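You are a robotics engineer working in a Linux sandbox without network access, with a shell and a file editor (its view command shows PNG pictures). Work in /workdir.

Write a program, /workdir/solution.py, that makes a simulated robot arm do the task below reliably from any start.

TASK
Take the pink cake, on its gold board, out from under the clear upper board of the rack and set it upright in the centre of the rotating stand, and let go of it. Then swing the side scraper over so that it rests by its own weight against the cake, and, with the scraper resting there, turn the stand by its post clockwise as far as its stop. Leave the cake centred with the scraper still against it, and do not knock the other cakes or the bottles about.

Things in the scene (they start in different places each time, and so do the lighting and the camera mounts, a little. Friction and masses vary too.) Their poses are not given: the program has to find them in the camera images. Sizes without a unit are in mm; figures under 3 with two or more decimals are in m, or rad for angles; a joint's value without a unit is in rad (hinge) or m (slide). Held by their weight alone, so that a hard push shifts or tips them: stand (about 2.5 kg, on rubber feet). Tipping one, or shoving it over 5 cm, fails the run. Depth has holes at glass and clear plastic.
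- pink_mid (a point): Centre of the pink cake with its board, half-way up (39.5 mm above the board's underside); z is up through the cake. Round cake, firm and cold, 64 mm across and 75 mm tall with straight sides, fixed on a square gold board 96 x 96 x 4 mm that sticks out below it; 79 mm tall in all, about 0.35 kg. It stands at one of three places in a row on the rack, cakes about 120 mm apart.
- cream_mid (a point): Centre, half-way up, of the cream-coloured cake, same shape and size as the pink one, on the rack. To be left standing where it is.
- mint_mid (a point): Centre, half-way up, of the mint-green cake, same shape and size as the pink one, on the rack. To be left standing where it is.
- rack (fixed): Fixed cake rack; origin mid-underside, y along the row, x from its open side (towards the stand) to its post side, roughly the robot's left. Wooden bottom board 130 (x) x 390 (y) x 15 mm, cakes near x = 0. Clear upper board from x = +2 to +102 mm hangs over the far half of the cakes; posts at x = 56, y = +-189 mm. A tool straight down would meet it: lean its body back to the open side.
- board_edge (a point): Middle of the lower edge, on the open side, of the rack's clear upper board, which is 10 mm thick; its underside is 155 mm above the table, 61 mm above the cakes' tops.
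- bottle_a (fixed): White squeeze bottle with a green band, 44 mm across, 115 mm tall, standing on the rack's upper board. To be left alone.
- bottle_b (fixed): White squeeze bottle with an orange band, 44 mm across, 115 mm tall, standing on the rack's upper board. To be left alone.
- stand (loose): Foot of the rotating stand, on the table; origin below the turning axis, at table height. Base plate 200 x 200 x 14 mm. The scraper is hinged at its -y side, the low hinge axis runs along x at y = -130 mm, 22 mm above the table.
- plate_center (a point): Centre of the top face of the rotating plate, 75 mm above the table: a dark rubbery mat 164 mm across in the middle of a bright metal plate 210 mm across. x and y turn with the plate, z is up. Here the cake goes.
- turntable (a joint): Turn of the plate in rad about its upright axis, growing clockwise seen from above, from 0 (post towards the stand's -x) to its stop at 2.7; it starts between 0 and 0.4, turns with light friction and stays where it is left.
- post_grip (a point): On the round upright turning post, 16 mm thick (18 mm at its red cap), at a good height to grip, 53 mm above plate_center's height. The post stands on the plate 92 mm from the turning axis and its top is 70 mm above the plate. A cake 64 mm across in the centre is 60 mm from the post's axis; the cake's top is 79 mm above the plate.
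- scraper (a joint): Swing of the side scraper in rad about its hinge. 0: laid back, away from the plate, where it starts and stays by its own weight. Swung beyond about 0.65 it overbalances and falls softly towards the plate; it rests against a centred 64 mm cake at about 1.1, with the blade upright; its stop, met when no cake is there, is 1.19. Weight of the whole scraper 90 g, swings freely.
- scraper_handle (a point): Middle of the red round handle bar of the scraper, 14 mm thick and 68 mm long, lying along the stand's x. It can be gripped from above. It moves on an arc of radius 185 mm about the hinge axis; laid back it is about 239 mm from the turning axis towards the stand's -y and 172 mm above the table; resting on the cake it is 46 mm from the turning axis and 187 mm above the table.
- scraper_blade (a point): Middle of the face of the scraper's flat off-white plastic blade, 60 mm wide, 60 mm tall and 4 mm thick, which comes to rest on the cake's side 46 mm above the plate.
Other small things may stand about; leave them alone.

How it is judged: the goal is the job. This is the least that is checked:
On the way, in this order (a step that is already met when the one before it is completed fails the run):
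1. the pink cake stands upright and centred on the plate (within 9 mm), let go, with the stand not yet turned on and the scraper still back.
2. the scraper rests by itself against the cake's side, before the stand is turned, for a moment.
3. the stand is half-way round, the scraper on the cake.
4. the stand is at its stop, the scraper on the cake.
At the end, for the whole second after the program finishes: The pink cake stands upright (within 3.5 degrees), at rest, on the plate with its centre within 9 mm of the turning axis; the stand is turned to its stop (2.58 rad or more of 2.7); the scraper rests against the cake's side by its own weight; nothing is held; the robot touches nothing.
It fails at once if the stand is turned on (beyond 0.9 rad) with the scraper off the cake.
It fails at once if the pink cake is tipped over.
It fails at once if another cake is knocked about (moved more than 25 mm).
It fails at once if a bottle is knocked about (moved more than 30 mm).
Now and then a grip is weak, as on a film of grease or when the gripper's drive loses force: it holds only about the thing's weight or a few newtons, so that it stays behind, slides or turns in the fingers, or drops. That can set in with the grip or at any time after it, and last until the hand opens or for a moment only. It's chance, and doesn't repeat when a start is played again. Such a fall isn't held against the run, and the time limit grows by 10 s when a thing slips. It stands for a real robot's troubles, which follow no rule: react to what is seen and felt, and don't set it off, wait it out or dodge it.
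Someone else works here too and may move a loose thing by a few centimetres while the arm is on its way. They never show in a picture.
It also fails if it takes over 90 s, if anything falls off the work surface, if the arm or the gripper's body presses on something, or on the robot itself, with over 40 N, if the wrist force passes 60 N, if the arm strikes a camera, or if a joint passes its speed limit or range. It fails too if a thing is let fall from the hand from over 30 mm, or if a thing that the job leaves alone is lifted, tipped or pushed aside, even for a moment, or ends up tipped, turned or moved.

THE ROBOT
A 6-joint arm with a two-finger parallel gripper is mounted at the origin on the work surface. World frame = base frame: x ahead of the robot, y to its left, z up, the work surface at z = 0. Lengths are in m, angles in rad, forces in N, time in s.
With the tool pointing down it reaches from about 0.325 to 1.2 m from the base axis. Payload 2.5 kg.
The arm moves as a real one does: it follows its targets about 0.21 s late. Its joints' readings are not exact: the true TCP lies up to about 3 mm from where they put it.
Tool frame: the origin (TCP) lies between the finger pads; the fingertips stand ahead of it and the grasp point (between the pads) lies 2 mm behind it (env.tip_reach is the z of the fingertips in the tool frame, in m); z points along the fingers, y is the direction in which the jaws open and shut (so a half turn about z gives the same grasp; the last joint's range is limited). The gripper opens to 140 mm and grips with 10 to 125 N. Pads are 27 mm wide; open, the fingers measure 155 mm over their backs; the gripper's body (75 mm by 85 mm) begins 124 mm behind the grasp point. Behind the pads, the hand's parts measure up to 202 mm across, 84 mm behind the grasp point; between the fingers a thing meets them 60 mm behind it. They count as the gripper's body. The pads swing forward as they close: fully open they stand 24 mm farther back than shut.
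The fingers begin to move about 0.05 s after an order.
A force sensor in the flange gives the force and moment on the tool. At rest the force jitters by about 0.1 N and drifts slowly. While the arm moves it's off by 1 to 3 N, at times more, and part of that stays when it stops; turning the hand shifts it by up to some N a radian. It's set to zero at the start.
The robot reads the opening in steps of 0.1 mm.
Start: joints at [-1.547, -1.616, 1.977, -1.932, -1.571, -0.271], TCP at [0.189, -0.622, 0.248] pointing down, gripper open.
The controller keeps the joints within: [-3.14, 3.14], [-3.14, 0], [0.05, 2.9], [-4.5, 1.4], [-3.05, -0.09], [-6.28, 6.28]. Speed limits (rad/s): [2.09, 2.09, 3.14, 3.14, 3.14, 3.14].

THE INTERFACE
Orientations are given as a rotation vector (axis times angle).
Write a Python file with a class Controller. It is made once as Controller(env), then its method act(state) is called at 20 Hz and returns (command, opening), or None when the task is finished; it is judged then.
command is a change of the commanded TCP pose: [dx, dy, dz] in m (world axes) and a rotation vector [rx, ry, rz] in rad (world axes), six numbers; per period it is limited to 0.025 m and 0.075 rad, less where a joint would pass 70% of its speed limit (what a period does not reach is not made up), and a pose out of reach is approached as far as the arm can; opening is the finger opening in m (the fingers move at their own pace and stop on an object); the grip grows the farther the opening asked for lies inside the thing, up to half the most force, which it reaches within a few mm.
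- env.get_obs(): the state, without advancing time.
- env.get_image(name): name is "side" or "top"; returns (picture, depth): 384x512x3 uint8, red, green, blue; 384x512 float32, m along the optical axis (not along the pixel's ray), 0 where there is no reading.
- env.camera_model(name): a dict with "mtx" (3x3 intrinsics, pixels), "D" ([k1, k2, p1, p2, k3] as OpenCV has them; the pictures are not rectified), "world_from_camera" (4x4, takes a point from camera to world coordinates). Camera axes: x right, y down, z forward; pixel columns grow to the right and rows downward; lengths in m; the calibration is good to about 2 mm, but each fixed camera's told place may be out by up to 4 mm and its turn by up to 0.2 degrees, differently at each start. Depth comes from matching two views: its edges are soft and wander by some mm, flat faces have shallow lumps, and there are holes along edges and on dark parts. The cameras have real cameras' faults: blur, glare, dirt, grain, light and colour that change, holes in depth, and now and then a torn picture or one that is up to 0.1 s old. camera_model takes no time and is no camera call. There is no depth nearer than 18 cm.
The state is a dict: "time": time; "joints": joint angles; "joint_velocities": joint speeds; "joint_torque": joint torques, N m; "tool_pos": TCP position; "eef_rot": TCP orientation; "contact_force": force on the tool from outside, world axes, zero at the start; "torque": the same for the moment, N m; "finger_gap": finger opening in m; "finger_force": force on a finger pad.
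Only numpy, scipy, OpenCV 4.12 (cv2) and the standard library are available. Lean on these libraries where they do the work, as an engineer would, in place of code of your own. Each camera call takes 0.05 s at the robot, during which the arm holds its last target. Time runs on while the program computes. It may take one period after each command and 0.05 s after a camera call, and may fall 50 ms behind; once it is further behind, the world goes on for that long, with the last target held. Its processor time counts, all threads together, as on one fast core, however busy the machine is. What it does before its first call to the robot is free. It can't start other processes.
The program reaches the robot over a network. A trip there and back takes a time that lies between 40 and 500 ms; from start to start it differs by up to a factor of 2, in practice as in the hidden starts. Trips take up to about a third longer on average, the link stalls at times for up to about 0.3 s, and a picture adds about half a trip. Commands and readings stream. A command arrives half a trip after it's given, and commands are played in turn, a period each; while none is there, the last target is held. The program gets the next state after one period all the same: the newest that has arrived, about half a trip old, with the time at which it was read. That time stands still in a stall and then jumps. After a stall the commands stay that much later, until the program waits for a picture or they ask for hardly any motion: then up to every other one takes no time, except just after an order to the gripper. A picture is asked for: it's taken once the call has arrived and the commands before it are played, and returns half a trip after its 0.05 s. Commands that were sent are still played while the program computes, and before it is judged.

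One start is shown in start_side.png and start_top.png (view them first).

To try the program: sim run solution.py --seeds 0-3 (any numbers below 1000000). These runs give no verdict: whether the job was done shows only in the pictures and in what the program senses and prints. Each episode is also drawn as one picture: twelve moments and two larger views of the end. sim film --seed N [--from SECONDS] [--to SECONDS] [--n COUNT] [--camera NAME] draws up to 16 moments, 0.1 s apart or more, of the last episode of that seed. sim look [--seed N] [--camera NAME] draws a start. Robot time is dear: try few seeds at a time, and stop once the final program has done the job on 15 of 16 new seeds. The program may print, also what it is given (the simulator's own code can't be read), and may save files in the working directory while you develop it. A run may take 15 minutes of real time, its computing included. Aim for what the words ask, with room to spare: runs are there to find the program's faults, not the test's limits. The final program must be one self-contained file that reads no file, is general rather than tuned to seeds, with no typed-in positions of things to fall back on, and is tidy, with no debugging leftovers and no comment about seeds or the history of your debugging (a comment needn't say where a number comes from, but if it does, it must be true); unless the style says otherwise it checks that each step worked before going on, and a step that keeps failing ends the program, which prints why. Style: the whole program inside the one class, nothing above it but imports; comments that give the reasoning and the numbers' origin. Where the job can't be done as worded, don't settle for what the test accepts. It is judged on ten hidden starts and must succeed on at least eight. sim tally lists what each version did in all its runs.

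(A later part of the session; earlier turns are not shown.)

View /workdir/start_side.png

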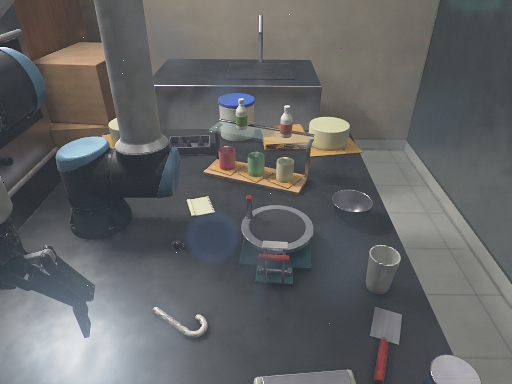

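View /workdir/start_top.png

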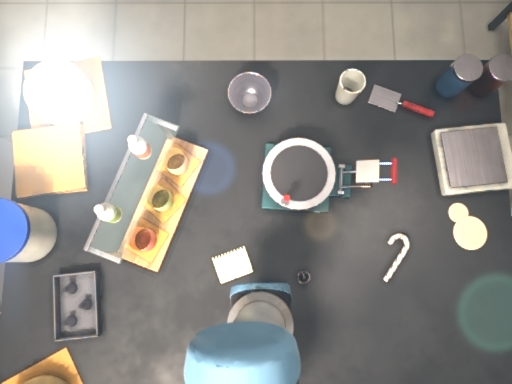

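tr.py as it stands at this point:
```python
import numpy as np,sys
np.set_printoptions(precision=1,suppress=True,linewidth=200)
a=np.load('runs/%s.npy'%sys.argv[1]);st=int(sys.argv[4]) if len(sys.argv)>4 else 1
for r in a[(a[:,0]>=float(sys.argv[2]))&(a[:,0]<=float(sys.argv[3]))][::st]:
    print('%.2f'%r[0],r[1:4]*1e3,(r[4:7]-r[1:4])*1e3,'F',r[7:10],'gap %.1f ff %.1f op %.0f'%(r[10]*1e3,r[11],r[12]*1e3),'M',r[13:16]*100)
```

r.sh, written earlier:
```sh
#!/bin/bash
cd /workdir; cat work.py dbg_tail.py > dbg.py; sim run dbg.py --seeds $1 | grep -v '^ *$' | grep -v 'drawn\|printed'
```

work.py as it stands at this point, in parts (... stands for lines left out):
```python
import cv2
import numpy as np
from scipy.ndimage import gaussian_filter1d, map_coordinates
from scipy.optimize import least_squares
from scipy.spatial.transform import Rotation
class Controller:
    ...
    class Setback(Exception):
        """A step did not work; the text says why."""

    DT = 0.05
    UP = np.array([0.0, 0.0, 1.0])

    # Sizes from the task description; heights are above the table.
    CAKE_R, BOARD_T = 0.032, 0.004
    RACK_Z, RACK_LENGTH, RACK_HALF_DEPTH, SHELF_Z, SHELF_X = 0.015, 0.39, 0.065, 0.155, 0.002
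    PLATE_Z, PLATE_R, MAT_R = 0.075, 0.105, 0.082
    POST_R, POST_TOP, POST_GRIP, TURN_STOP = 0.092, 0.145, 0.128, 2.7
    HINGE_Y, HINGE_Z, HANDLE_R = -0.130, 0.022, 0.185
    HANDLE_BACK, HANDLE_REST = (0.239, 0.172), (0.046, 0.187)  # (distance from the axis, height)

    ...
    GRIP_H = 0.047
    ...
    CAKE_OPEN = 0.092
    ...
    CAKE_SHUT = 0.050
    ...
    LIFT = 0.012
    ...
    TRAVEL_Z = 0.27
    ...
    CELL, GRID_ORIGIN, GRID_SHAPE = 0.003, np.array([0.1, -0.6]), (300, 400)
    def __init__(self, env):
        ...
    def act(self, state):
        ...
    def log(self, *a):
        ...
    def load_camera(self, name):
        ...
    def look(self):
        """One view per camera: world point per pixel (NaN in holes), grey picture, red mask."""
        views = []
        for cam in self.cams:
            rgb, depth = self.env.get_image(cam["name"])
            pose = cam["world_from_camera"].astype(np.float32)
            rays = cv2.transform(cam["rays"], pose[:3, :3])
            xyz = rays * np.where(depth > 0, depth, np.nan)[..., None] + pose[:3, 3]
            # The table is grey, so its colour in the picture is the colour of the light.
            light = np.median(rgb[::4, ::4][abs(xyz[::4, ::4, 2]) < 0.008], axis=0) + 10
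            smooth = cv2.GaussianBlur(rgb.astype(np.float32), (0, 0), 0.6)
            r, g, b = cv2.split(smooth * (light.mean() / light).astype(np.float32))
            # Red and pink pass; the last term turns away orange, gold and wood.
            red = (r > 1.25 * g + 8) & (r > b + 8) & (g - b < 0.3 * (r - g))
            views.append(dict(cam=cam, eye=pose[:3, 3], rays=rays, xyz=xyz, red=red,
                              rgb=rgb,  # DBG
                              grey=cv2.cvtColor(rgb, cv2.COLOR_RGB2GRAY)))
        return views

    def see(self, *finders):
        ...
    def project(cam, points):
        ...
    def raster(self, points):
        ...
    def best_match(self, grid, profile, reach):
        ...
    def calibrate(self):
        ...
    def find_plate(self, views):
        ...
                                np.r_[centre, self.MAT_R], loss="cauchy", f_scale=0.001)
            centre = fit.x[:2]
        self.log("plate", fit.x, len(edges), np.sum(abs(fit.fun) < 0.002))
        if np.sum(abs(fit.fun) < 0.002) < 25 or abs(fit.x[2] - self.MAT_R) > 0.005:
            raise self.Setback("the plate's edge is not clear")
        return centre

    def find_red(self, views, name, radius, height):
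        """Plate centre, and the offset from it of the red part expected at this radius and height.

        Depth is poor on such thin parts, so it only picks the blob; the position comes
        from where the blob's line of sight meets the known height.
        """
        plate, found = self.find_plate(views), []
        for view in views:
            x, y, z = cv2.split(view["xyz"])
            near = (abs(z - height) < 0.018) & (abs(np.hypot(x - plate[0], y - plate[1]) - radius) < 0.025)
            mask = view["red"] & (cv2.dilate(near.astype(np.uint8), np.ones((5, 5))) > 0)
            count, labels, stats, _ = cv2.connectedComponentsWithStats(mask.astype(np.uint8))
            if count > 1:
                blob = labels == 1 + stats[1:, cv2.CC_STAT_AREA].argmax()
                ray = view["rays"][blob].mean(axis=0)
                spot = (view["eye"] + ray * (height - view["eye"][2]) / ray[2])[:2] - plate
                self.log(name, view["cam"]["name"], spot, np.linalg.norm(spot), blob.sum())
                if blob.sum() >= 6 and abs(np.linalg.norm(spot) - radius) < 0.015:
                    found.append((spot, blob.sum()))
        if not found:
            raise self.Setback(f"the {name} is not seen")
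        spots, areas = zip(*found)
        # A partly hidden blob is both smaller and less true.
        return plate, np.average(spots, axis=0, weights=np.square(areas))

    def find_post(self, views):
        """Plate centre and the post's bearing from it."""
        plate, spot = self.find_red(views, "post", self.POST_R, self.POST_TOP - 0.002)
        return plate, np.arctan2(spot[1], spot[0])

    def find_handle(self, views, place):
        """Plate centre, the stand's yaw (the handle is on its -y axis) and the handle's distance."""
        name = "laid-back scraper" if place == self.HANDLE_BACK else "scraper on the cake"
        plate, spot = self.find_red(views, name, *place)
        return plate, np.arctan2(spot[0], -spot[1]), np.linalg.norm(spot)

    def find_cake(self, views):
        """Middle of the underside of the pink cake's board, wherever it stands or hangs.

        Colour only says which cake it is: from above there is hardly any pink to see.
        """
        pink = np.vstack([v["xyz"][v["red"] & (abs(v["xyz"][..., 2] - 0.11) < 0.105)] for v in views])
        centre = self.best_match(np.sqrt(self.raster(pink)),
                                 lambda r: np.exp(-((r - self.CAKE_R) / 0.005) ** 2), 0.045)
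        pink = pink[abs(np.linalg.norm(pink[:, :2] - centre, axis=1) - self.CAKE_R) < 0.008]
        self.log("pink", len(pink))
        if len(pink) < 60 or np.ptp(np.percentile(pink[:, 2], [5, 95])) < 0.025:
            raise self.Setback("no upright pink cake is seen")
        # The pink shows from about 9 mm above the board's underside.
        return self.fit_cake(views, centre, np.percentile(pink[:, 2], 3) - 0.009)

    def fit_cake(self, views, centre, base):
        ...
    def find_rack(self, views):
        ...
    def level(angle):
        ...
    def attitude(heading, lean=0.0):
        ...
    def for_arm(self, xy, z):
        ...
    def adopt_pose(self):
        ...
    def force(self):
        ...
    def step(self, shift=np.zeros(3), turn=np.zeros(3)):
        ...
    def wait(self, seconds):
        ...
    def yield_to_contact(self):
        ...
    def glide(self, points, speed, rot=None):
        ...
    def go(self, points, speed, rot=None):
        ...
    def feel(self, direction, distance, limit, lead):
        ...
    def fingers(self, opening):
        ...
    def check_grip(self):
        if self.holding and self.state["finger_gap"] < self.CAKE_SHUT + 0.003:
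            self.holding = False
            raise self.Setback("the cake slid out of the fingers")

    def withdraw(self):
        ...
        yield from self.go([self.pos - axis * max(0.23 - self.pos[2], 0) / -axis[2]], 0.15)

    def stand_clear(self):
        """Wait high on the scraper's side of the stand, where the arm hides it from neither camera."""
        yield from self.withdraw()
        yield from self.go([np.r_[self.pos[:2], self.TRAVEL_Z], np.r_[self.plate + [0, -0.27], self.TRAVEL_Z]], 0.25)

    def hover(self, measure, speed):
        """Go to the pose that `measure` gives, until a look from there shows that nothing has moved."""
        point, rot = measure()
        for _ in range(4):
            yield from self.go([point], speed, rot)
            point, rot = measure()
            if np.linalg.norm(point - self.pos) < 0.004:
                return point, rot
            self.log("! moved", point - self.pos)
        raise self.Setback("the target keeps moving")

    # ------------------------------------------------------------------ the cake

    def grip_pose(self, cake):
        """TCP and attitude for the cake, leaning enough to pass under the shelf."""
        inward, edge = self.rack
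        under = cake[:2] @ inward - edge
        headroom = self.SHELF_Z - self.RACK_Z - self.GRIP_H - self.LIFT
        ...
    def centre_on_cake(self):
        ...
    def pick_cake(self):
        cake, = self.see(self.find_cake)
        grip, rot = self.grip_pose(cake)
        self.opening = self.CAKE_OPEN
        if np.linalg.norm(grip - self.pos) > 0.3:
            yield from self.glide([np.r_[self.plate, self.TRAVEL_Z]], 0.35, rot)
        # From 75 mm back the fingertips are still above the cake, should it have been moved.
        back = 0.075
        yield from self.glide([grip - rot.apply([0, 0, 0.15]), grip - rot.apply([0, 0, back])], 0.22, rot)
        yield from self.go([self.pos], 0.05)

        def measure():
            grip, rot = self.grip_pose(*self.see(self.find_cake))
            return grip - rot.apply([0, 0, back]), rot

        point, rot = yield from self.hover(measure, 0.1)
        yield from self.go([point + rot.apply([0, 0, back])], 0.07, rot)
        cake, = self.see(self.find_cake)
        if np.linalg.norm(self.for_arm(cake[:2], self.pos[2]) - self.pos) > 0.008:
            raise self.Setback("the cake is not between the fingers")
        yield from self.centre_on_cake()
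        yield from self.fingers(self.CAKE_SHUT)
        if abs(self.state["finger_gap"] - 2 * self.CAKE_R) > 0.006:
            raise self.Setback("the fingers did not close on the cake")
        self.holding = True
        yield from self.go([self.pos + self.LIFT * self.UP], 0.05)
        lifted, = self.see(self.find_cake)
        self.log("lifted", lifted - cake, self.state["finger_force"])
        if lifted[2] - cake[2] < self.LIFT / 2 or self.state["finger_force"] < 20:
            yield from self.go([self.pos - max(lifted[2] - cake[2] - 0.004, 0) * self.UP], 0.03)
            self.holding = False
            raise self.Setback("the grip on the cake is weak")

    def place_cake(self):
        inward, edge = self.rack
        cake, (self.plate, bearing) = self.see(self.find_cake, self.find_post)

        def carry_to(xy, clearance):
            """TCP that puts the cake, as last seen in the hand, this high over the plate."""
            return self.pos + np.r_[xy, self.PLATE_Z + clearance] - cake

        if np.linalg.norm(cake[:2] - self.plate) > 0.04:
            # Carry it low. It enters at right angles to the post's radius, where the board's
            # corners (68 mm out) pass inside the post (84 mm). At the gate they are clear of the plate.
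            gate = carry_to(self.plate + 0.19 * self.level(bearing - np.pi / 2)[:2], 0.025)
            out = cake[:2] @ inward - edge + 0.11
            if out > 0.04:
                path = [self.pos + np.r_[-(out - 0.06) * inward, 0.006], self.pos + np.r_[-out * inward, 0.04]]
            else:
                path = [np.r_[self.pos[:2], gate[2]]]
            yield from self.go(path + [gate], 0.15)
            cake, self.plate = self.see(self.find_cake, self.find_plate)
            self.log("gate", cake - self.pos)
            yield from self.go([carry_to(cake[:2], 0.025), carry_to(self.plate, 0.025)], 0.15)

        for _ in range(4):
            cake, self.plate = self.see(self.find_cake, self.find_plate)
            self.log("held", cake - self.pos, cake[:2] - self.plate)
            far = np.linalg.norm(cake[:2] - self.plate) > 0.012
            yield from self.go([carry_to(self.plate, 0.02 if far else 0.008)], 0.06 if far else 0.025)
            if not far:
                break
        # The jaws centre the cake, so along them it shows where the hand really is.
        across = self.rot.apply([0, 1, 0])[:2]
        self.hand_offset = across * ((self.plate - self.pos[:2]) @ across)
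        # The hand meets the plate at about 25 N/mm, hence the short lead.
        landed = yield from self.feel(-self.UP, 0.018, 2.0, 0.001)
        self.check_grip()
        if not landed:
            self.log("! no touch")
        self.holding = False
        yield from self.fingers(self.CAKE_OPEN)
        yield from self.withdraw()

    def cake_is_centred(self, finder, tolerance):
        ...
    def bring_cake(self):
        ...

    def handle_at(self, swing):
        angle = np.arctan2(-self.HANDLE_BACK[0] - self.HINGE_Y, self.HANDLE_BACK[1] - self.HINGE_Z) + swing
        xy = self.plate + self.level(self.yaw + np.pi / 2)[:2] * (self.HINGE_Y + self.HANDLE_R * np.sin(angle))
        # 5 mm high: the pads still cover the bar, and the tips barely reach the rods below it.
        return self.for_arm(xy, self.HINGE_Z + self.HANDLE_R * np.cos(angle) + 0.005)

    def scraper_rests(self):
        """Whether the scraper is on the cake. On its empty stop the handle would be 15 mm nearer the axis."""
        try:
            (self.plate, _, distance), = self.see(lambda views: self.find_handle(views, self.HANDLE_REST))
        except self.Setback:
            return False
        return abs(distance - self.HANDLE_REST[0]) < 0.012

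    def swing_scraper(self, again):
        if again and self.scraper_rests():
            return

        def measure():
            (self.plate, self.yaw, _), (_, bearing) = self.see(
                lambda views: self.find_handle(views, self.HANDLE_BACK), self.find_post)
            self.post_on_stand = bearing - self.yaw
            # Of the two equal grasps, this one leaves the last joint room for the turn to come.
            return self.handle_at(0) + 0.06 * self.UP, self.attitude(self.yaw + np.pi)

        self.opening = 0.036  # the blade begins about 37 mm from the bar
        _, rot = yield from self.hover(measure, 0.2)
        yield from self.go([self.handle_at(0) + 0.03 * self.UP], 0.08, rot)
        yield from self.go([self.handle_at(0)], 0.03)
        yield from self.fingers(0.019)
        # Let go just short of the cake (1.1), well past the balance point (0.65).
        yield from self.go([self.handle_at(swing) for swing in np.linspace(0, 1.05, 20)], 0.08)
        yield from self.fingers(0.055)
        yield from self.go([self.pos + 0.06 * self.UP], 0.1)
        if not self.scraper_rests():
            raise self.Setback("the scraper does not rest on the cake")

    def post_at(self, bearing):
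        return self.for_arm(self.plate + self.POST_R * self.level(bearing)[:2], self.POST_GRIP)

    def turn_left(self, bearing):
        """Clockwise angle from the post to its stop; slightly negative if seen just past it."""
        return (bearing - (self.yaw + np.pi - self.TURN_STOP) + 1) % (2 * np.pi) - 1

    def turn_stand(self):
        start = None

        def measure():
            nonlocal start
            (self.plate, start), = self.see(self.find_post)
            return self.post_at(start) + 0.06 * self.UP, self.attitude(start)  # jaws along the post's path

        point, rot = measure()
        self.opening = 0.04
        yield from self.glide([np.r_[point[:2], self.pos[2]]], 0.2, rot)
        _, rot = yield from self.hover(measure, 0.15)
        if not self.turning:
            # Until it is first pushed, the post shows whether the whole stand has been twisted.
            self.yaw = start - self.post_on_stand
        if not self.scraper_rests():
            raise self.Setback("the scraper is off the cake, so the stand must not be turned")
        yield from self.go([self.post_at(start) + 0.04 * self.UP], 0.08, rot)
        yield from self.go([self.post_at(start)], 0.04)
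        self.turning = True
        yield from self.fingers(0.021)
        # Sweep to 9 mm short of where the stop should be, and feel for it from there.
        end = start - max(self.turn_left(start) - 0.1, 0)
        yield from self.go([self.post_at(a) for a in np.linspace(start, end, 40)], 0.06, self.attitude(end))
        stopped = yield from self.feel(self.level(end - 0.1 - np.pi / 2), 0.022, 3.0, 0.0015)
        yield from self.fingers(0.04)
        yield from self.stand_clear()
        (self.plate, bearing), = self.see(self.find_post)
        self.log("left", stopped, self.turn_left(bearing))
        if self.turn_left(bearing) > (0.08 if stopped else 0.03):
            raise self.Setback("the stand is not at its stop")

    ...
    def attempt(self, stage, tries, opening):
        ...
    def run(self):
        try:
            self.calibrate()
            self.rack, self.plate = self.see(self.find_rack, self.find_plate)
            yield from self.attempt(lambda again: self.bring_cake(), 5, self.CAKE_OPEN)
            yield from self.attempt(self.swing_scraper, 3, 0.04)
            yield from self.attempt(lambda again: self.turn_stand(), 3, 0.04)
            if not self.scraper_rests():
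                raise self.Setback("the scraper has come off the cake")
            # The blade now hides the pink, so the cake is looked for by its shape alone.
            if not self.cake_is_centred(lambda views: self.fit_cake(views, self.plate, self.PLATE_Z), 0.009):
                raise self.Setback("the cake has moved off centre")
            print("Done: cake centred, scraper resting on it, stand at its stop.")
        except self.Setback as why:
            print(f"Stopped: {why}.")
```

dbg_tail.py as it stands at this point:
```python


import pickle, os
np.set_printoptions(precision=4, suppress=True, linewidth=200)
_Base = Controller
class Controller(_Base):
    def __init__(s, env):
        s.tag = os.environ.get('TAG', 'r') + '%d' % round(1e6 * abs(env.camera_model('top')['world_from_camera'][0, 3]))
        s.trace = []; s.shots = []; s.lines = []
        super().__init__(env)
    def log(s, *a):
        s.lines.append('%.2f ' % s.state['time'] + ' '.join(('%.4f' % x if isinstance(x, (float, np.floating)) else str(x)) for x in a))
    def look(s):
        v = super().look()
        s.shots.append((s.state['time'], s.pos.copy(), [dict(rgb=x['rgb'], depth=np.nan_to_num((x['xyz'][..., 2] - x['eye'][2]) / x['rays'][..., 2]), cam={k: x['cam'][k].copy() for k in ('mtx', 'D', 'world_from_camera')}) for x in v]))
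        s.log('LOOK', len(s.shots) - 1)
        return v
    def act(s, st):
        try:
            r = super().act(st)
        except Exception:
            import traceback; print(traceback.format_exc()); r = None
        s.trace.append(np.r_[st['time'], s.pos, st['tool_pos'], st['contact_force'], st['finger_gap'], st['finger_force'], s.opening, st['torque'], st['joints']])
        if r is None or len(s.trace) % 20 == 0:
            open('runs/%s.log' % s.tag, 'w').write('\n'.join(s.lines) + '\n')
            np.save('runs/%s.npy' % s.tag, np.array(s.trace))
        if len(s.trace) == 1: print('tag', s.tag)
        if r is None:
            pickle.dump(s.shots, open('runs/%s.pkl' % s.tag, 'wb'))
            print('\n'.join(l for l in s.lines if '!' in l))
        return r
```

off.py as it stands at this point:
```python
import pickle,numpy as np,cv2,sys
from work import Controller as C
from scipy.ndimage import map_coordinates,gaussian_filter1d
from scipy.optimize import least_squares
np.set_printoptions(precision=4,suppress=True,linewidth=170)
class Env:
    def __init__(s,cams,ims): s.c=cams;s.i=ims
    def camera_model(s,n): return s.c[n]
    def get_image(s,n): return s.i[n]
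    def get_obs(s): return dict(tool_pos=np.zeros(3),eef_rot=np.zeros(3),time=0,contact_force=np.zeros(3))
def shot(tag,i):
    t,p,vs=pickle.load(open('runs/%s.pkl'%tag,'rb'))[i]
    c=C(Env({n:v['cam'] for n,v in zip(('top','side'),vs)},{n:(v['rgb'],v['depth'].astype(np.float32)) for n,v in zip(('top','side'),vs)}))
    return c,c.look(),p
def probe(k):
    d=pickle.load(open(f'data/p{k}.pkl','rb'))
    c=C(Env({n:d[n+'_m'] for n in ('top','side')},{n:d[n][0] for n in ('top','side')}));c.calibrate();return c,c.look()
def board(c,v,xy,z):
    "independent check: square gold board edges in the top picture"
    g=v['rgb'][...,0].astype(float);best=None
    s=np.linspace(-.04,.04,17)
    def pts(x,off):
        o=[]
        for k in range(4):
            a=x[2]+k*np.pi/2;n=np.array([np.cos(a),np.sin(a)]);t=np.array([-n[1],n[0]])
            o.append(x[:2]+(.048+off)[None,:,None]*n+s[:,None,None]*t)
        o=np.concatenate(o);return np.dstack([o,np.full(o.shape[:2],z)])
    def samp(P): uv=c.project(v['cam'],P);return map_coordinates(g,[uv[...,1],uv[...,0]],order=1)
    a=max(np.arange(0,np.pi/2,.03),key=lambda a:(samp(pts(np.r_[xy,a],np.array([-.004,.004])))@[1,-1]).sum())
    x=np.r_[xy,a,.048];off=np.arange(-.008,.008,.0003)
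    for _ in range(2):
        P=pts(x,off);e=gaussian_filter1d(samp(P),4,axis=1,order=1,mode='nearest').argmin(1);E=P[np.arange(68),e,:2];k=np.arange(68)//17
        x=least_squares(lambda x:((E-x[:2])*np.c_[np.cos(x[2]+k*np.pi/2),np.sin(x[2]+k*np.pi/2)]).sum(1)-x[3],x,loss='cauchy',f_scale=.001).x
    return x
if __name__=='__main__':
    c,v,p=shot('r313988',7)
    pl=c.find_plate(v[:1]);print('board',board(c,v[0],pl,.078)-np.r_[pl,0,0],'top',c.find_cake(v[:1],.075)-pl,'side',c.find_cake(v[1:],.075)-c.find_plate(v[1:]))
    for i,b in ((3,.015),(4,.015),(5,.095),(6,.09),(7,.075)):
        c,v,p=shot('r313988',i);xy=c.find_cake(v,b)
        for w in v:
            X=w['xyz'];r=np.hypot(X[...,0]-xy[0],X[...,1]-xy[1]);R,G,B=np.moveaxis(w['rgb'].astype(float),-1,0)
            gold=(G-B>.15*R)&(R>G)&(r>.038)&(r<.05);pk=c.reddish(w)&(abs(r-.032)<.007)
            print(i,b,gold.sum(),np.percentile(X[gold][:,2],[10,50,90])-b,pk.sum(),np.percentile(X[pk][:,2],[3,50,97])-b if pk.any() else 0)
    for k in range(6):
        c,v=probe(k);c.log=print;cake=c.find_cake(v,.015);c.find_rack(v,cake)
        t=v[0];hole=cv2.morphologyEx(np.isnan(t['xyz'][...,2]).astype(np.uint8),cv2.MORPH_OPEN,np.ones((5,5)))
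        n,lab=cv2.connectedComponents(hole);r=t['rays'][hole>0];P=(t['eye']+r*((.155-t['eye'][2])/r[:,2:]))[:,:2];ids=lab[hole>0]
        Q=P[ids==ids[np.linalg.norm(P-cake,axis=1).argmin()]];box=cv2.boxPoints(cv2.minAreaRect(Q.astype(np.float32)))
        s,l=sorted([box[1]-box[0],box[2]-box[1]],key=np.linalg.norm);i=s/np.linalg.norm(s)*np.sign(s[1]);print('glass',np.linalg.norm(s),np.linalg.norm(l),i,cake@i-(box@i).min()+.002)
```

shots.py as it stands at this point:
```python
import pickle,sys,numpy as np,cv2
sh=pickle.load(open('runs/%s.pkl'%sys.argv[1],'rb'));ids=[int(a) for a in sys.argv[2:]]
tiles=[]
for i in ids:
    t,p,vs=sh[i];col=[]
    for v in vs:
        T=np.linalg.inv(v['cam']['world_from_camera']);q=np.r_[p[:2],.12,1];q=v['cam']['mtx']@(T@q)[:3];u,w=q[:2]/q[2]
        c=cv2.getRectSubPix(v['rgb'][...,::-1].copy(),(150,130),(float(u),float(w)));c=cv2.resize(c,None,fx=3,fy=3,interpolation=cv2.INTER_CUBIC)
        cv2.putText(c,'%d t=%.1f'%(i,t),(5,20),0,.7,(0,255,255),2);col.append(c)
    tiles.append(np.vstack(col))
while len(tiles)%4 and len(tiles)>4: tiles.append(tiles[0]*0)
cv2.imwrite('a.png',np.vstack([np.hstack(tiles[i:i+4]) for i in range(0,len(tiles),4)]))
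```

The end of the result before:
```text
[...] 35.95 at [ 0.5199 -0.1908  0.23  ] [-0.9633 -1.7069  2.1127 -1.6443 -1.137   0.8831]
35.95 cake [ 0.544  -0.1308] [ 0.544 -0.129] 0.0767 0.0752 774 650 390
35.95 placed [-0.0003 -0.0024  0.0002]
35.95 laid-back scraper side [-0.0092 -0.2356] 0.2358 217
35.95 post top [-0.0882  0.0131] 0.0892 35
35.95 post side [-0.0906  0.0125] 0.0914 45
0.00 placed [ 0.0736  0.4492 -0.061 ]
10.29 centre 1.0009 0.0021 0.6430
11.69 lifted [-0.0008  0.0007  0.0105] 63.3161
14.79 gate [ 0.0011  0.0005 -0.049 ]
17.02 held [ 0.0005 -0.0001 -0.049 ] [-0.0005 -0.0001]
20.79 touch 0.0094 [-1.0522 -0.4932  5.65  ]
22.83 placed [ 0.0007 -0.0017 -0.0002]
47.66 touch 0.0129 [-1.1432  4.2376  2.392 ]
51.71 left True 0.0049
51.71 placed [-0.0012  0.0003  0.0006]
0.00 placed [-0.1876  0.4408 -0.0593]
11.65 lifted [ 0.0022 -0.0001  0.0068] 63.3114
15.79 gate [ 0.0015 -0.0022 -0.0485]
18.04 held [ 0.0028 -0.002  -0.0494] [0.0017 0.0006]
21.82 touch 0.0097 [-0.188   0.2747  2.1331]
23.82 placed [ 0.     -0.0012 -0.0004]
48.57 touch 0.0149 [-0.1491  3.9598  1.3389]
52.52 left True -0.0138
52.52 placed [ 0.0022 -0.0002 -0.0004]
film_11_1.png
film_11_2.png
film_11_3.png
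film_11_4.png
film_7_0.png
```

```bash
cd /workdir; python3 - <<'E'
s=open('work.py').read()
def rep(a,b,new):
    global s
    i=s.index(a);j=s.index(b,i);s=s[:i]+new+s[j:]
def sub(a,b):
    global s
    assert a in s,a
    s=s.replace(a,b)
rep("    def find_red(","    def find_post",'''    def find_red(self, views, name, radius, height, least_area):
        """Plate centre, and the offset from it of the red part expected at this radius and height.

        Depth is poor on such thin parts, so it only picks the blob; the position comes from
        where the blob's line of sight meets the known height. That is truest from above, so
        the side view is used only if the top view fails.
        """
        plate = self.find_plate(views)
        for view in views:
            x, y, z = cv2.split(view["xyz"])
            out = np.hypot(x - plate[0], y - plate[1])
            near = (abs(z - height) < 0.018) & (abs(out - radius) < 0.025)
            on_cake = (out < self.CAKE_R + 0.01) & (z < self.PLATE_Z + self.CAKE_H + 0.006)
            mask = view["red"] & ~on_cake & (cv2.dilate(near.astype(np.uint8), np.ones((5, 5))) > 0)
            behind_arm = cv2.dilate((z > height + 0.04).astype(np.uint8), np.ones((7, 7))) > 0
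            count, labels, stats, _ = cv2.connectedComponentsWithStats(mask.astype(np.uint8))
            for label in sorted(range(1, count), key=lambda i: -stats[i, cv2.CC_STAT_AREA]):
                if stats[label, cv2.CC_STAT_AREA] < least_area:
                    break
                blob = labels == label
                ray = view["rays"][blob].mean(axis=0)
                spot = (view["eye"] + ray * (height - view["eye"][2]) / ray[2])[:2] - plate
                self.log(name, view["cam"]["name"], spot, np.linalg.norm(spot), blob.sum(), behind_arm[blob].any())
                if abs(np.linalg.norm(spot) - radius) < 0.012 and not behind_arm[blob].any():
                    return plate, spot
        raise self.Setback(f"the {name} is not seen")

''')
sub("self.POST_TOP - 0.002)","self.POST_TOP - 0.002, 8)")
rep("    def find_handle","    def find_cake",'''    def find_handle(self, views, place):
        """Plate centre and the stand's yaw, since the handle lies on its -y axis."""
        plate, spot = self.find_red(views, "scraper's handle", *place, 70)
        return plate, np.arctan2(spot[0], -spot[1])

''')
sub("CAKE_R, BOARD_T = 0.032, 0.004","CAKE_R, CAKE_H, BOARD_T = 0.032, 0.079, 0.004")
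sub('''        # The pink shows from about 9 mm above the board's underside.
        return self.fit_cake(views, centre, np.percentile(pink[:, 2], 3) - 0.009)''','''        # The pink pixels' median lies about 48 mm up, since the inside of the far wall shows too.
        return self.fit_cake(views, centre, np.median(pink[:, 2]) - 0.048)''')
sub("red = (r > 1.25 * g + 8)","red = (r > 1.25 * g + 12)")
rep("    def hover(","    # ------------------------------------------------------------------ the cake","")
rep("        # From 75 mm back","        cake, = self.see(self.find_cake)\n        if np.linalg.norm(self.for_arm",'''        # 75 mm back the fingertips are still above the cake: the last safe place to see if it was moved.
        back = [0, 0, -0.075]
        yield from self.go([grip + 2 * rot.apply(back), grip + rot.apply(back)], 0.22, rot)
        for _ in range(3):
            grip, rot = self.grip_pose(*self.see(self.find_cake))
            if np.linalg.norm(grip + rot.apply(back) - self.pos) < 0.004:
                break
            self.log("! cake moved", grip + rot.apply(back) - self.pos)
            yield from self.go([grip + rot.apply(back)], 0.08, rot)
        else:
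            raise self.Setback("the cake keeps moving")
        yield from self.go([grip], 0.07, rot)
''')
sub("carry_to(self.plate, 0.025)], 0.15)","carry_to(self.plate, 0.025)], 0.13)")
rep("        landed = yield","        self.holding = False\n        yield from self.fingers(self.CAKE_OPEN)",'''        # It may have slid down in the fingers but not up, which sets the lowest the hand need go.
        lowest = self.PLATE_Z + self.GRIP_H - 0.008
        landed = yield from self.feel(-self.UP, self.pos[2] - lowest, 2.0, 0.001)
        self.check_grip()
        if not landed and self.see(self.find_cake)[0][2] > self.PLATE_Z + 0.004:
            raise self.Setback("the cake did not touch down")
''')
rep("    def scraper_rests","    def post_at",'''    def scraper_rests(self):
        """Whether the scraper is on the cake. On its empty stop the handle would be 15 mm nearer the axis."""
        try:
            self.see(lambda views: self.find_handle(views, self.HANDLE_REST))
        except self.Setback:
            return False
        return True

    def come_down(self, point, rot, clear):
        """Bring the open fingers down round a part of the stand, checking that the stand stays put.

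        `clear` is the height above `point` at which the fingertips still pass over the part.
        """
        above = np.r_[point[:2], max(self.pos[2], point[2] + clear + 0.02)]
        yield from self.glide([above], 0.2, rot)
        for height, speed in ((clear, 0.1), (0, 0.035)):
            yield from self.go([point + height * self.UP], speed)
            if np.linalg.norm(self.see(self.find_plate)[0] - self.plate) > 0.003:
                raise self.Setback("the stand was moved")

    def swing_scraper(self, again):
        if again:
            yield from self.stand_clear()
            if self.scraper_rests():
                return
        (self.plate, self.yaw), (_, bearing) = self.see(
            lambda views: self.find_handle(views, self.HANDLE_BACK), self.find_post)
        self.post_on_stand = bearing - self.yaw
        self.opening = 0.036  # the blade begins about 37 mm from the bar
        # Of the two equal grasps, this one leaves the last joint room for the turn to come.
        yield from self.come_down(self.handle_at(0), self.attitude(self.yaw + np.pi), 0.03)
        yield from self.fingers(0.019)
        # Let go just short of the cake (1.1), well past the balance point (0.65).
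        yield from self.go([self.handle_at(swing) for swing in np.linspace(0, 1.05, 20)], 0.08)
        yield from self.fingers(0.055)
        yield from self.go([self.pos + 0.06 * self.UP], 0.1)
        if not self.scraper_rests():
            raise self.Setback("the scraper does not rest on the cake")

''')
rep("    def turn_stand","        self.turning = True",'''    def turn_stand(self, again):
        if again:
            yield from self.stand_clear()
        (self.plate, start), = self.see(self.find_post)
        if not self.turning:
            # Until it is first pushed, the post shows whether the whole stand has been twisted.
            self.yaw = start - self.post_on_stand
        self.opening = 0.044
        # The jaws close along the post's path, and turn with it.
        yield from self.come_down(self.post_at(start), self.attitude(start), 0.045)
        if not self.scraper_rests():
            raise self.Setback("the scraper is off the cake, so the stand must not be turned")
''')
sub("lambda again: self.turn_stand()","self.turn_stand")
open('work.py','w').write(s)
d=open('dbg_tail.py').read()
d=d.replace("pickle.dump(s.shots, open('runs/%s.pkl' % s.tag, 'wb'))","""for i, sh in enumerate(s.shots):
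                for v in sh[2]: v['depth'] = (v['depth'] * 1e4).clip(0, 65535).astype(np.uint16)
                pickle.dump(sh, open('runs/%s_%d.pkl' % (s.tag, i), 'wb'))""")
open('dbg_tail.py','w').write(d)
o=open('off.py').read().replace("pickle.load(open('runs/%s.pkl'%tag,'rb'))[i]","pickle.load(open('runs/%s_%d.pkl'%(tag,i),'rb'))").replace("v['depth'].astype(np.float32)","v['depth'].astype(np.float32)/1e4");open('off.py','w').write(o)
o=open('shots.py').read().replace("sh=pickle.load(open('runs/%s.pkl'%sys.argv[1],'rb'));","").replace("sh[i]","pickle.load(open('runs/%s_%d.pkl'%(sys.argv[1],i),'rb'))");open('shots.py','w').write(o)
E
rm runs/*.pkl; df -h . | tail -1; ./r.sh 2,4,5,6
```

```text
/dev/vda        252G  1.9G   80G   3% /
seed 2: ran (53.74 s)
  peaks (forces smoothed over 0.04 s; joint_speed as a share of its limit): {'wrist_N': 8.82, 'joint_speed': 0.27}; upsets: ['stand was moved 19 mm at 15.3 s']
    tag r307580
    Done: cake centred, scraper resting on it, stand at its stop.
seed 4: ran (62.0 s)
  peaks (forces smoothed over 0.04 s; joint_speed as a share of its limit): {'wrist_N': 9.84, 'joint_speed': 0.27}
    tag r300205
    47.0 s: the stand is not at its stop; trying again
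    Done: cake centred, scraper resting on it, stand at its stop.
    46.96 ! setback the stand is not at its stop
seed 5: ran (51.31 s, 0.05 s of it while the program computed)
  peaks (forces smoothed over 0.04 s; joint_speed as a share of its limit): {'wrist_N': 8.89, 'joint_speed': 0.27}
    tag r308798
    Done: cake centred, scraper resting on it, stand at its stop.
seed 6: ran (52.35 s)
  peaks (forces smoothed over 0.04 s; joint_speed as a share of its limit): {'wrist_N': 9.47, 'joint_speed': 0.27}
    tag r336557
    Done: cake centred, scraper resting on it, stand at its stop.
4 run
```

```bash
cd /workdir; awk '$1>9' runs/r300205.log | grep -v "pink\|plate"| cut -c1-110; grep -h "centre \|placed\|left\|touch\|lifted\|gate\|held" runs/r307580.log runs/r308798.log runs/r336557.log; python3 tr.py r300205 41.5 43.2
```

View /workdir/pics/film_15_4.png

```text
9.78 gap 0.0616 62.6267
10.48 at [0.635  0.2575 0.0739] [-0.1448 -1.4599  2.3344 -2.5729 -1.0451  1.8223]
10.48 LOOK 7
10.48 cake [0.6365 0.2581] [0.637 0.258] 0.0272 0.0243 391 268 147
10.48 lifted [0.0027 0.0002 0.0094] 63.2671
10.48 LOOK 8
10.48 cake [0.6355 0.2579] [0.634 0.258] 0.0265 0.0255 414 284 143
10.48 post top [-0.0874  0.0131] 0.0884 30 True
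10.48 post side [-0.091   0.0106] 0.0916 38 False
13.09 at [0.5644 0.0613 0.1484] [-0.5489 -1.7404  2.3553 -2.0741 -1.0415  1.3536]
13.09 LOOK 9
13.09 cake [0.5653 0.0616] [0.565 0.063] 0.1015 0.0997 573 425 225
13.09 gate [ 0.0009  0.0003 -0.0487]
15.42 at [ 0.5429 -0.1276  0.1487] [-0.8602 -1.6639  2.2487 -1.8761 -1.1026  1.0055]
15.42 LOOK 10
15.42 cake [ 0.5442 -0.1273] [ 0.544 -0.126] 0.1001 0.0999 679 526 361
15.42 held [ 0.0013  0.0002 -0.0489] [0.0001 0.0023]
16.65 at [ 0.5429 -0.1298  0.1319] [-0.8643 -1.6429  2.2624 -1.9087 -1.1036  1.0009]
19.04 touch 0.0096 [-1.5915  0.0634  6.3788]
19.55 gap 0.0920 0.0000
21.00 at [ 0.52   -0.1899  0.23  ] [-0.9641 -1.7114  2.118  -1.6502 -1.1334  0.8951]
21.00 LOOK 11
21.00 cake [ 0.5449 -0.1303] [ 0.544 -0.129] 0.0766 0.0758 736 618 388
21.00 placed [ 0.0009 -0.0024  0.0008]
21.00 LOOK 12
21.00 scraper's handle side [-0.0093 -0.2356] 0.2358 215 False
21.00 post top [-0.0891  0.0139] 0.0902 43 False
24.86 at [ 0.5337 -0.366   0.2067] [-0.8734 -1.5927  2.0323 -2.0102 -1.5708 -0.8338]
24.86 LOOK 13
26.34 at [ 0.5337 -0.366   0.1767] [-0.8734 -1.5681  2.0661 -2.0686 -1.5708 -0.8339]
26.34 LOOK 14
26.98 gap 0.0190 0.5900
29.98 at [ 0.541  -0.1817  0.1958] [-0.635  -1.7194  2.1682 -2.0195 -1.5707 -0.5956]
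30.43 gap 0.0550 0.0000
31.62 at [ 0.541  -0.1817  0.2558] [-0.6339 -1.7627  2.0915 -1.8999 -1.5708 -0.5944]
31.62 LOOK 15
31.62 scraper's handle side [-0.0021 -0.0441] 0.0442 173 False
31.62 LOOK 16
31.62 post top [-0.0949  0.019 ] 0.0968 14 False
34.48 at [ 0.4523 -0.1112  0.173 ] [-0.624  -1.9128  2.3488 -2.0066 -1.5708 -0.4259]
34.48 LOOK 17
36.40 at [ 0.4523 -0.1112  0.128 ] [-0.6239 -1.8626  2.4073 -2.1154 -1.5708 -0.4259]
36.40 LOOK 18
36.40 LOOK 19
36.40 scraper's handle side [-0.0013 -0.0448] 0.0448 158 False
37.21 gap 0.0210 0.0000
41.76 at [ 0.625  -0.0885  0.128 ] [-0.4193 -1.5463  2.1464 -2.1706 -1.5708  2.2549]
43.01 touch 0.0056 [0.2686 4.5005 1.3711]
43.46 gap 0.0400 0.0000
44.76 at [ 0.6267 -0.0929  0.23  ] [-0.4255 -1.632   2.0286 -1.9676 -1.5708  2.2569]
46.96 at [ 0.5435 -0.3997  0.27  ] [-0.8934 -1.5876  1.9092 -1.8924 -1.5708  1.7891]
46.96 LOOK 20
46.96 post top [0.0835 0.0396] 0.0924 59 False
46.96 left True 0.0838
46.96 ! setback the stand is not at its stop
47.34 gap 0.0400 0.0000
47.74 at [ 0.5435 -0.3997  0.27  ] [-0.8949 -1.587   1.9086 -1.8924 -1.5708  1.7874]
48.14 at [ 0.5435 -0.3997  0.27  ] [-0.8949 -1.5869  1.9086 -1.8923 -1.5708  1.7874]
48.69 at [ 0.5442 -0.3992  0.27  ] [-0.894  -1.5866  1.9082 -1.8924 -1.5708  1.7883]
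48.69 LOOK 21
48.69 post top [0.0838 0.038 ] 0.0920 60 False
52.48 at [ 0.6269 -0.091   0.173 ] [-0.4224 -1.5878  2.0933 -2.0761 -1.5708  2.2937]
52.48 LOOK 22
54.40 at [ 0.6269 -0.091   0.128 ] [-0.4224 -1.5426  2.1408 -2.1688 -1.5708  2.2937]
54.40 LOOK 23
54.40 LOOK 24
54.40 scraper's handle side [-0.0023 -0.0421] 0.0421 184 False
55.20 gap 0.0210 0.0000
55.50 at [ 0.6269 -0.091   0.128 ] [-0.4224 -1.5418  2.1415 -2.1705 -1.5708  2.2937]
56.05 touch 0.0024 [-1.4194  4.2379  1.7353]
56.45 gap 0.0400 0.0000
57.75 at [ 0.6274 -0.0924  0.23  ] [-0.4242 -1.6308  2.0275 -1.9678 -1.5708  2.2919]
60.00 at [ 0.5442 -0.3993  0.27  ] [-0.8929 -1.5868  1.9084 -1.8924 -1.5708  1.8233]
60.00 LOOK 25
60.00 post top [0.0833 0.0378] 0.0915 57 False
60.00 left True 0.0674
60.00 LOOK 26
60.00 scraper's handle top [-0.0055 -0.0415] 0.0419 163 False
60.00 LOOK 27
60.00 cake [ 0.5413 -0.126 ] [ 0.5446 -0.1287] 0.0750 0.0751 354 215 227
60.00 placed [-0.0028  0.0029  0.0001]
0.00 placed [-0.0794  0.4187 -0.0598]
9.47 centre 1.5584 0.0025 0.7071
10.92 lifted [-0.0013  0.0008  0.0077] 63.3169
14.28 gate [ 0.0021 -0.0031 -0.0475]
16.68 held [ 0.0019 -0.0037 -0.0489] [-0.0172  0.008 ]
17.90 held [ 0.0012 -0.0038 -0.0491] [-0.0007  0.0001]
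21.70 touch 0.0100 [-0.3518 -0.8858  2.664 ]
23.70 placed [ 0.001  -0.0001 -0.0005]
47.62 touch 0.0106 [0.4659 4.0686 1.4243]
51.67 left True 0.0218
51.67 placed [-0.0034 -0.0036 -0.0004]
0.00 placed [-0.0512  0.4609 -0.0598]
10.62 lifted [ 0.0001 -0.0006  0.0082] 63.2450
13.78 gate [ 0.0001 -0.0012 -0.0497]
16.26 held [-0.0005 -0.0019 -0.0481] [-0.0004 -0.0004]
19.69 touch 0.0083 [-0.3964 -0.3308  4.2434]
21.64 placed [ 0.0008 -0.0011  0.0005]
45.26 touch 0.0117 [-0.7363  4.0548  1.9587]
49.26 left True 0.0047
49.26 placed [ 0.0003 -0.0001  0.0011]
0.00 placed [-0.0428  0.4509 -0.0597]
10.72 lifted [0.0003 0.0007 0.008 ] 63.2229
14.22 gate [-0.0005 -0.0022 -0.0485]
16.54 held [ 0.0006 -0.0012 -0.0484] [0.0014 0.0021]
20.37 touch 0.0083 [-1.4145  0.3045  6.3076]
22.37 placed [ 0.0002 -0.0016  0.0001]
46.38 touch 0.0166 [-1.1742  4.2382  1.5644]
50.33 left True -0.0015
50.33 placed [-0.0017  0.0013  0.0004]
41.51 [625.  -88.5 128. ] [-3.3  5.4 -0.1] F [0.  4.1 0.1] gap 21.0 ff 0.3 op 21 M [14.3 26.7  3.5]
41.56 [625.  -88.5 128. ] [-2.2  3.7 -0. ] F [-0.3  4.2  0.3] gap 21.0 ff 0.3 op 21 M [13.2 24.1  1.7]
41.61 [625.  -88.5 128. ] [-1.5  2.4 -0.1] F [-0.5  4.7 -0.6] gap 21.0 ff 0.3 op 21 M [14.3 23.4  1. ]
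41.66 [625.  -88.5 128. ] [-1.   1.6 -0.1] F [-0.5  4.5  0.6] gap 21.0 ff 0.3 op 21 M [16.  23.6  2.6]
41.71 [625.  -88.5 128. ] [-0.7  1.  -0.1] F [-0.9  4.7 -0.5] gap 21.0 ff 0.3 op 21 M [17.7 25.   3.1]
41.76 [625.  -88.5 128. ] [-0.5  0.6 -0.1] F [-0.8  4.6  0.4] gap 21.0 ff 0.3 op 21 M [18.6 24.4  1.2]
41.81 [625.  -88.5 128. ] [-0.3  0.4 -0. ] F [-0.4  4.9 -0.1] gap 21.0 ff 0.3 op 21 M [19.7 27.1  1.8]
41.86 [625.  -88.5 128. ] [-0.3  0.3 -0.1] F [-0.4  4.5  0. ] gap 21.0 ff 0.3 op 21 M [17.9 25.5  2.9]
41.91 [625.1 -88.8 128. ] [-0.3  0.5 -0.1] F [-0.5  4.2  0.4] gap 21.0 ff 0.3 op 21 M [19.4 27.9  3.2]
41.96 [625.2 -89.2 128. ] [-0.4  0.8 -0. ] F [-0.8  4.4  0.2] gap 21.0 ff 0.3 op 21 M [18.  28.2  2.3]
42.01 [625.3 -89.6 128. ] [-0.5  1.1 -0.1] F [-0.5  4.6  0.4] gap 21.0 ff 0.3 op 21 M [20.2 29.   4.6]
42.06 [625.5 -89.8 128. ] [-0.6  1.4 -0.1] F [-0.5  4.5  0.1] gap 21.0 ff 0.3 op 21 M [21.9 27.5  2. ]
42.11 [625.5 -90.  128. ] [-0.6  1.4 -0. ] F [-0.4  4.7  0. ] gap 21.0 ff 0.3 op 21 M [25.5 23.2  2.7]
42.16 [625.6 -90.2 128. ] [-0.6  1.4 -0. ] F [-0.2  4.5  0.1] gap 21.0 ff 0.3 op 21 M [28.1 18.7  3.7]
42.21 [625.7 -90.4 128. ] [-0.6  1.4 -0.1] F [0.2 4.5 0.1] gap 21.0 ff 0.3 op 21 M [31.3  8.8  4. ]
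42.26 [625.8 -90.6 128. ] [-0.6  1.4 -0. ] F [0.5 4.9 0.2] gap 21.0 ff 0.4 op 21 M [35.5 -0.4  2.4]
42.31 [625.8 -90.9 128. ] [-0.5  1.4 -0. ] F [0.7 5.2 0.1] gap 21.0 ff 0.4 op 21 M [40.1 -7.2  2.7]
42.35 [625.9 -91.  128. ] [-0.6  1.4 -0.1] F [0.9 5.1 0. ] gap 21.0 ff 0.4 op 21 M [ 42.9 -13.4   1.6]
42.41 [626.  -91.3 128. ] [-0.5  1.4 -0. ] F [ 0.8  5.3 -0.3] gap 21.0 ff 0.4 op 21 M [ 44.2 -12.6   1.2]
42.46 [626.1 -91.5 128. ] [-0.5  1.4 -0. ] F [0.9 5.5 0.1] gap 21.0 ff 0.4 op 21 M [ 44.8 -13.9   1.6]
42.51 [626.2 -91.8 128. ] [-0.5  1.4  0. ] F [ 1.   5.3 -0.1] gap 21.0 ff 0.4 op 21 M [ 44.3 -12.9   1.5]
42.56 [626.3 -92.  128. ] [-0.5  1.4 -0. ] F [ 1.   5.3 -0.2] gap 21.0 ff 0.4 op 21 M [ 44.7 -13.6   1. ]
42.60 [626.3 -92.2 128. ] [-0.5  1.4 -0. ] F [0.7 5.  0.1] gap 21.0 ff 0.4 op 21 M [ 45.1 -17.    1.5]
42.66 [626.4 -92.5 128. ] [-0.5  1.4 -0. ] F [0.8 5.  0.2] gap 21.0 ff 0.4 op 21 M [ 45.9 -17.1   0.3]
42.71 [626.5 -92.7 128. ] [-0.5  1.4 -0. ] F [1.1 5.  0.1] gap 21.0 ff 0.4 op 21 M [ 45.7 -15.5   0.9]
42.76 [626.6 -92.9 128. ] [-0.5  1.4 -0. ] F [ 1.3  5.2 -0. ] gap 21.0 ff 0.4 op 21 M [ 43.  -14.6   2.4]
42.81 [626.7 -93.1 128. ] [-0.5  1.4  0. ] F [1.4 5.3 0. ] gap 21.0 ff 0.4 op 21 M [ 45.5 -14.7   1.4]
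42.85 [626.8 -93.3 128. ] [-0.5  1.4  0. ] F [1.5 5.1 0.2] gap 21.0 ff 0.4 op 21 M [ 45.6 -17.6   0. ]
42.90 [626.9 -93.6 128. ] [-0.5  1.4  0. ] F [1.2 5.4 0.2] gap 21.0 ff 0.4 op 21 M [ 45.  -16.8   1. ]
42.96 [626.9 -93.7 128. ] [-0.5  1.4 -0. ] F [0.2 7.6 0.9] gap 21.0 ff 1.6 op 21 M [129.4   5.4   2.4]
43.01 [626.7 -92.9 128. ] [-0.2  0.5 -0. ] F [-0.2  9.   1.5] gap 21.0 ff 2.5 op 21 M [182.9  26.    2.7]
43.06 [626.7 -92.9 128. ] [-0.1  0.4 -0.1] F [-0.8 11.1  2.3] gap 21.0 ff 3.4 op 40 M [236.3  47.7   2.6]
43.11 [626.7 -92.9 128. ] [-0.1  0.3 -0.1] F [-1.3 12.3  3.4] gap 21.0 ff 4.2 op 40 M [287.4  69.    4. ]
43.16 [626.7 -92.9 128. ] [-0.1  0.3 -0.1] F [1.4 6.1 1.3] gap 21.9 ff 0.9 op 40 M [ 77.2 -16.6   0.8]
```

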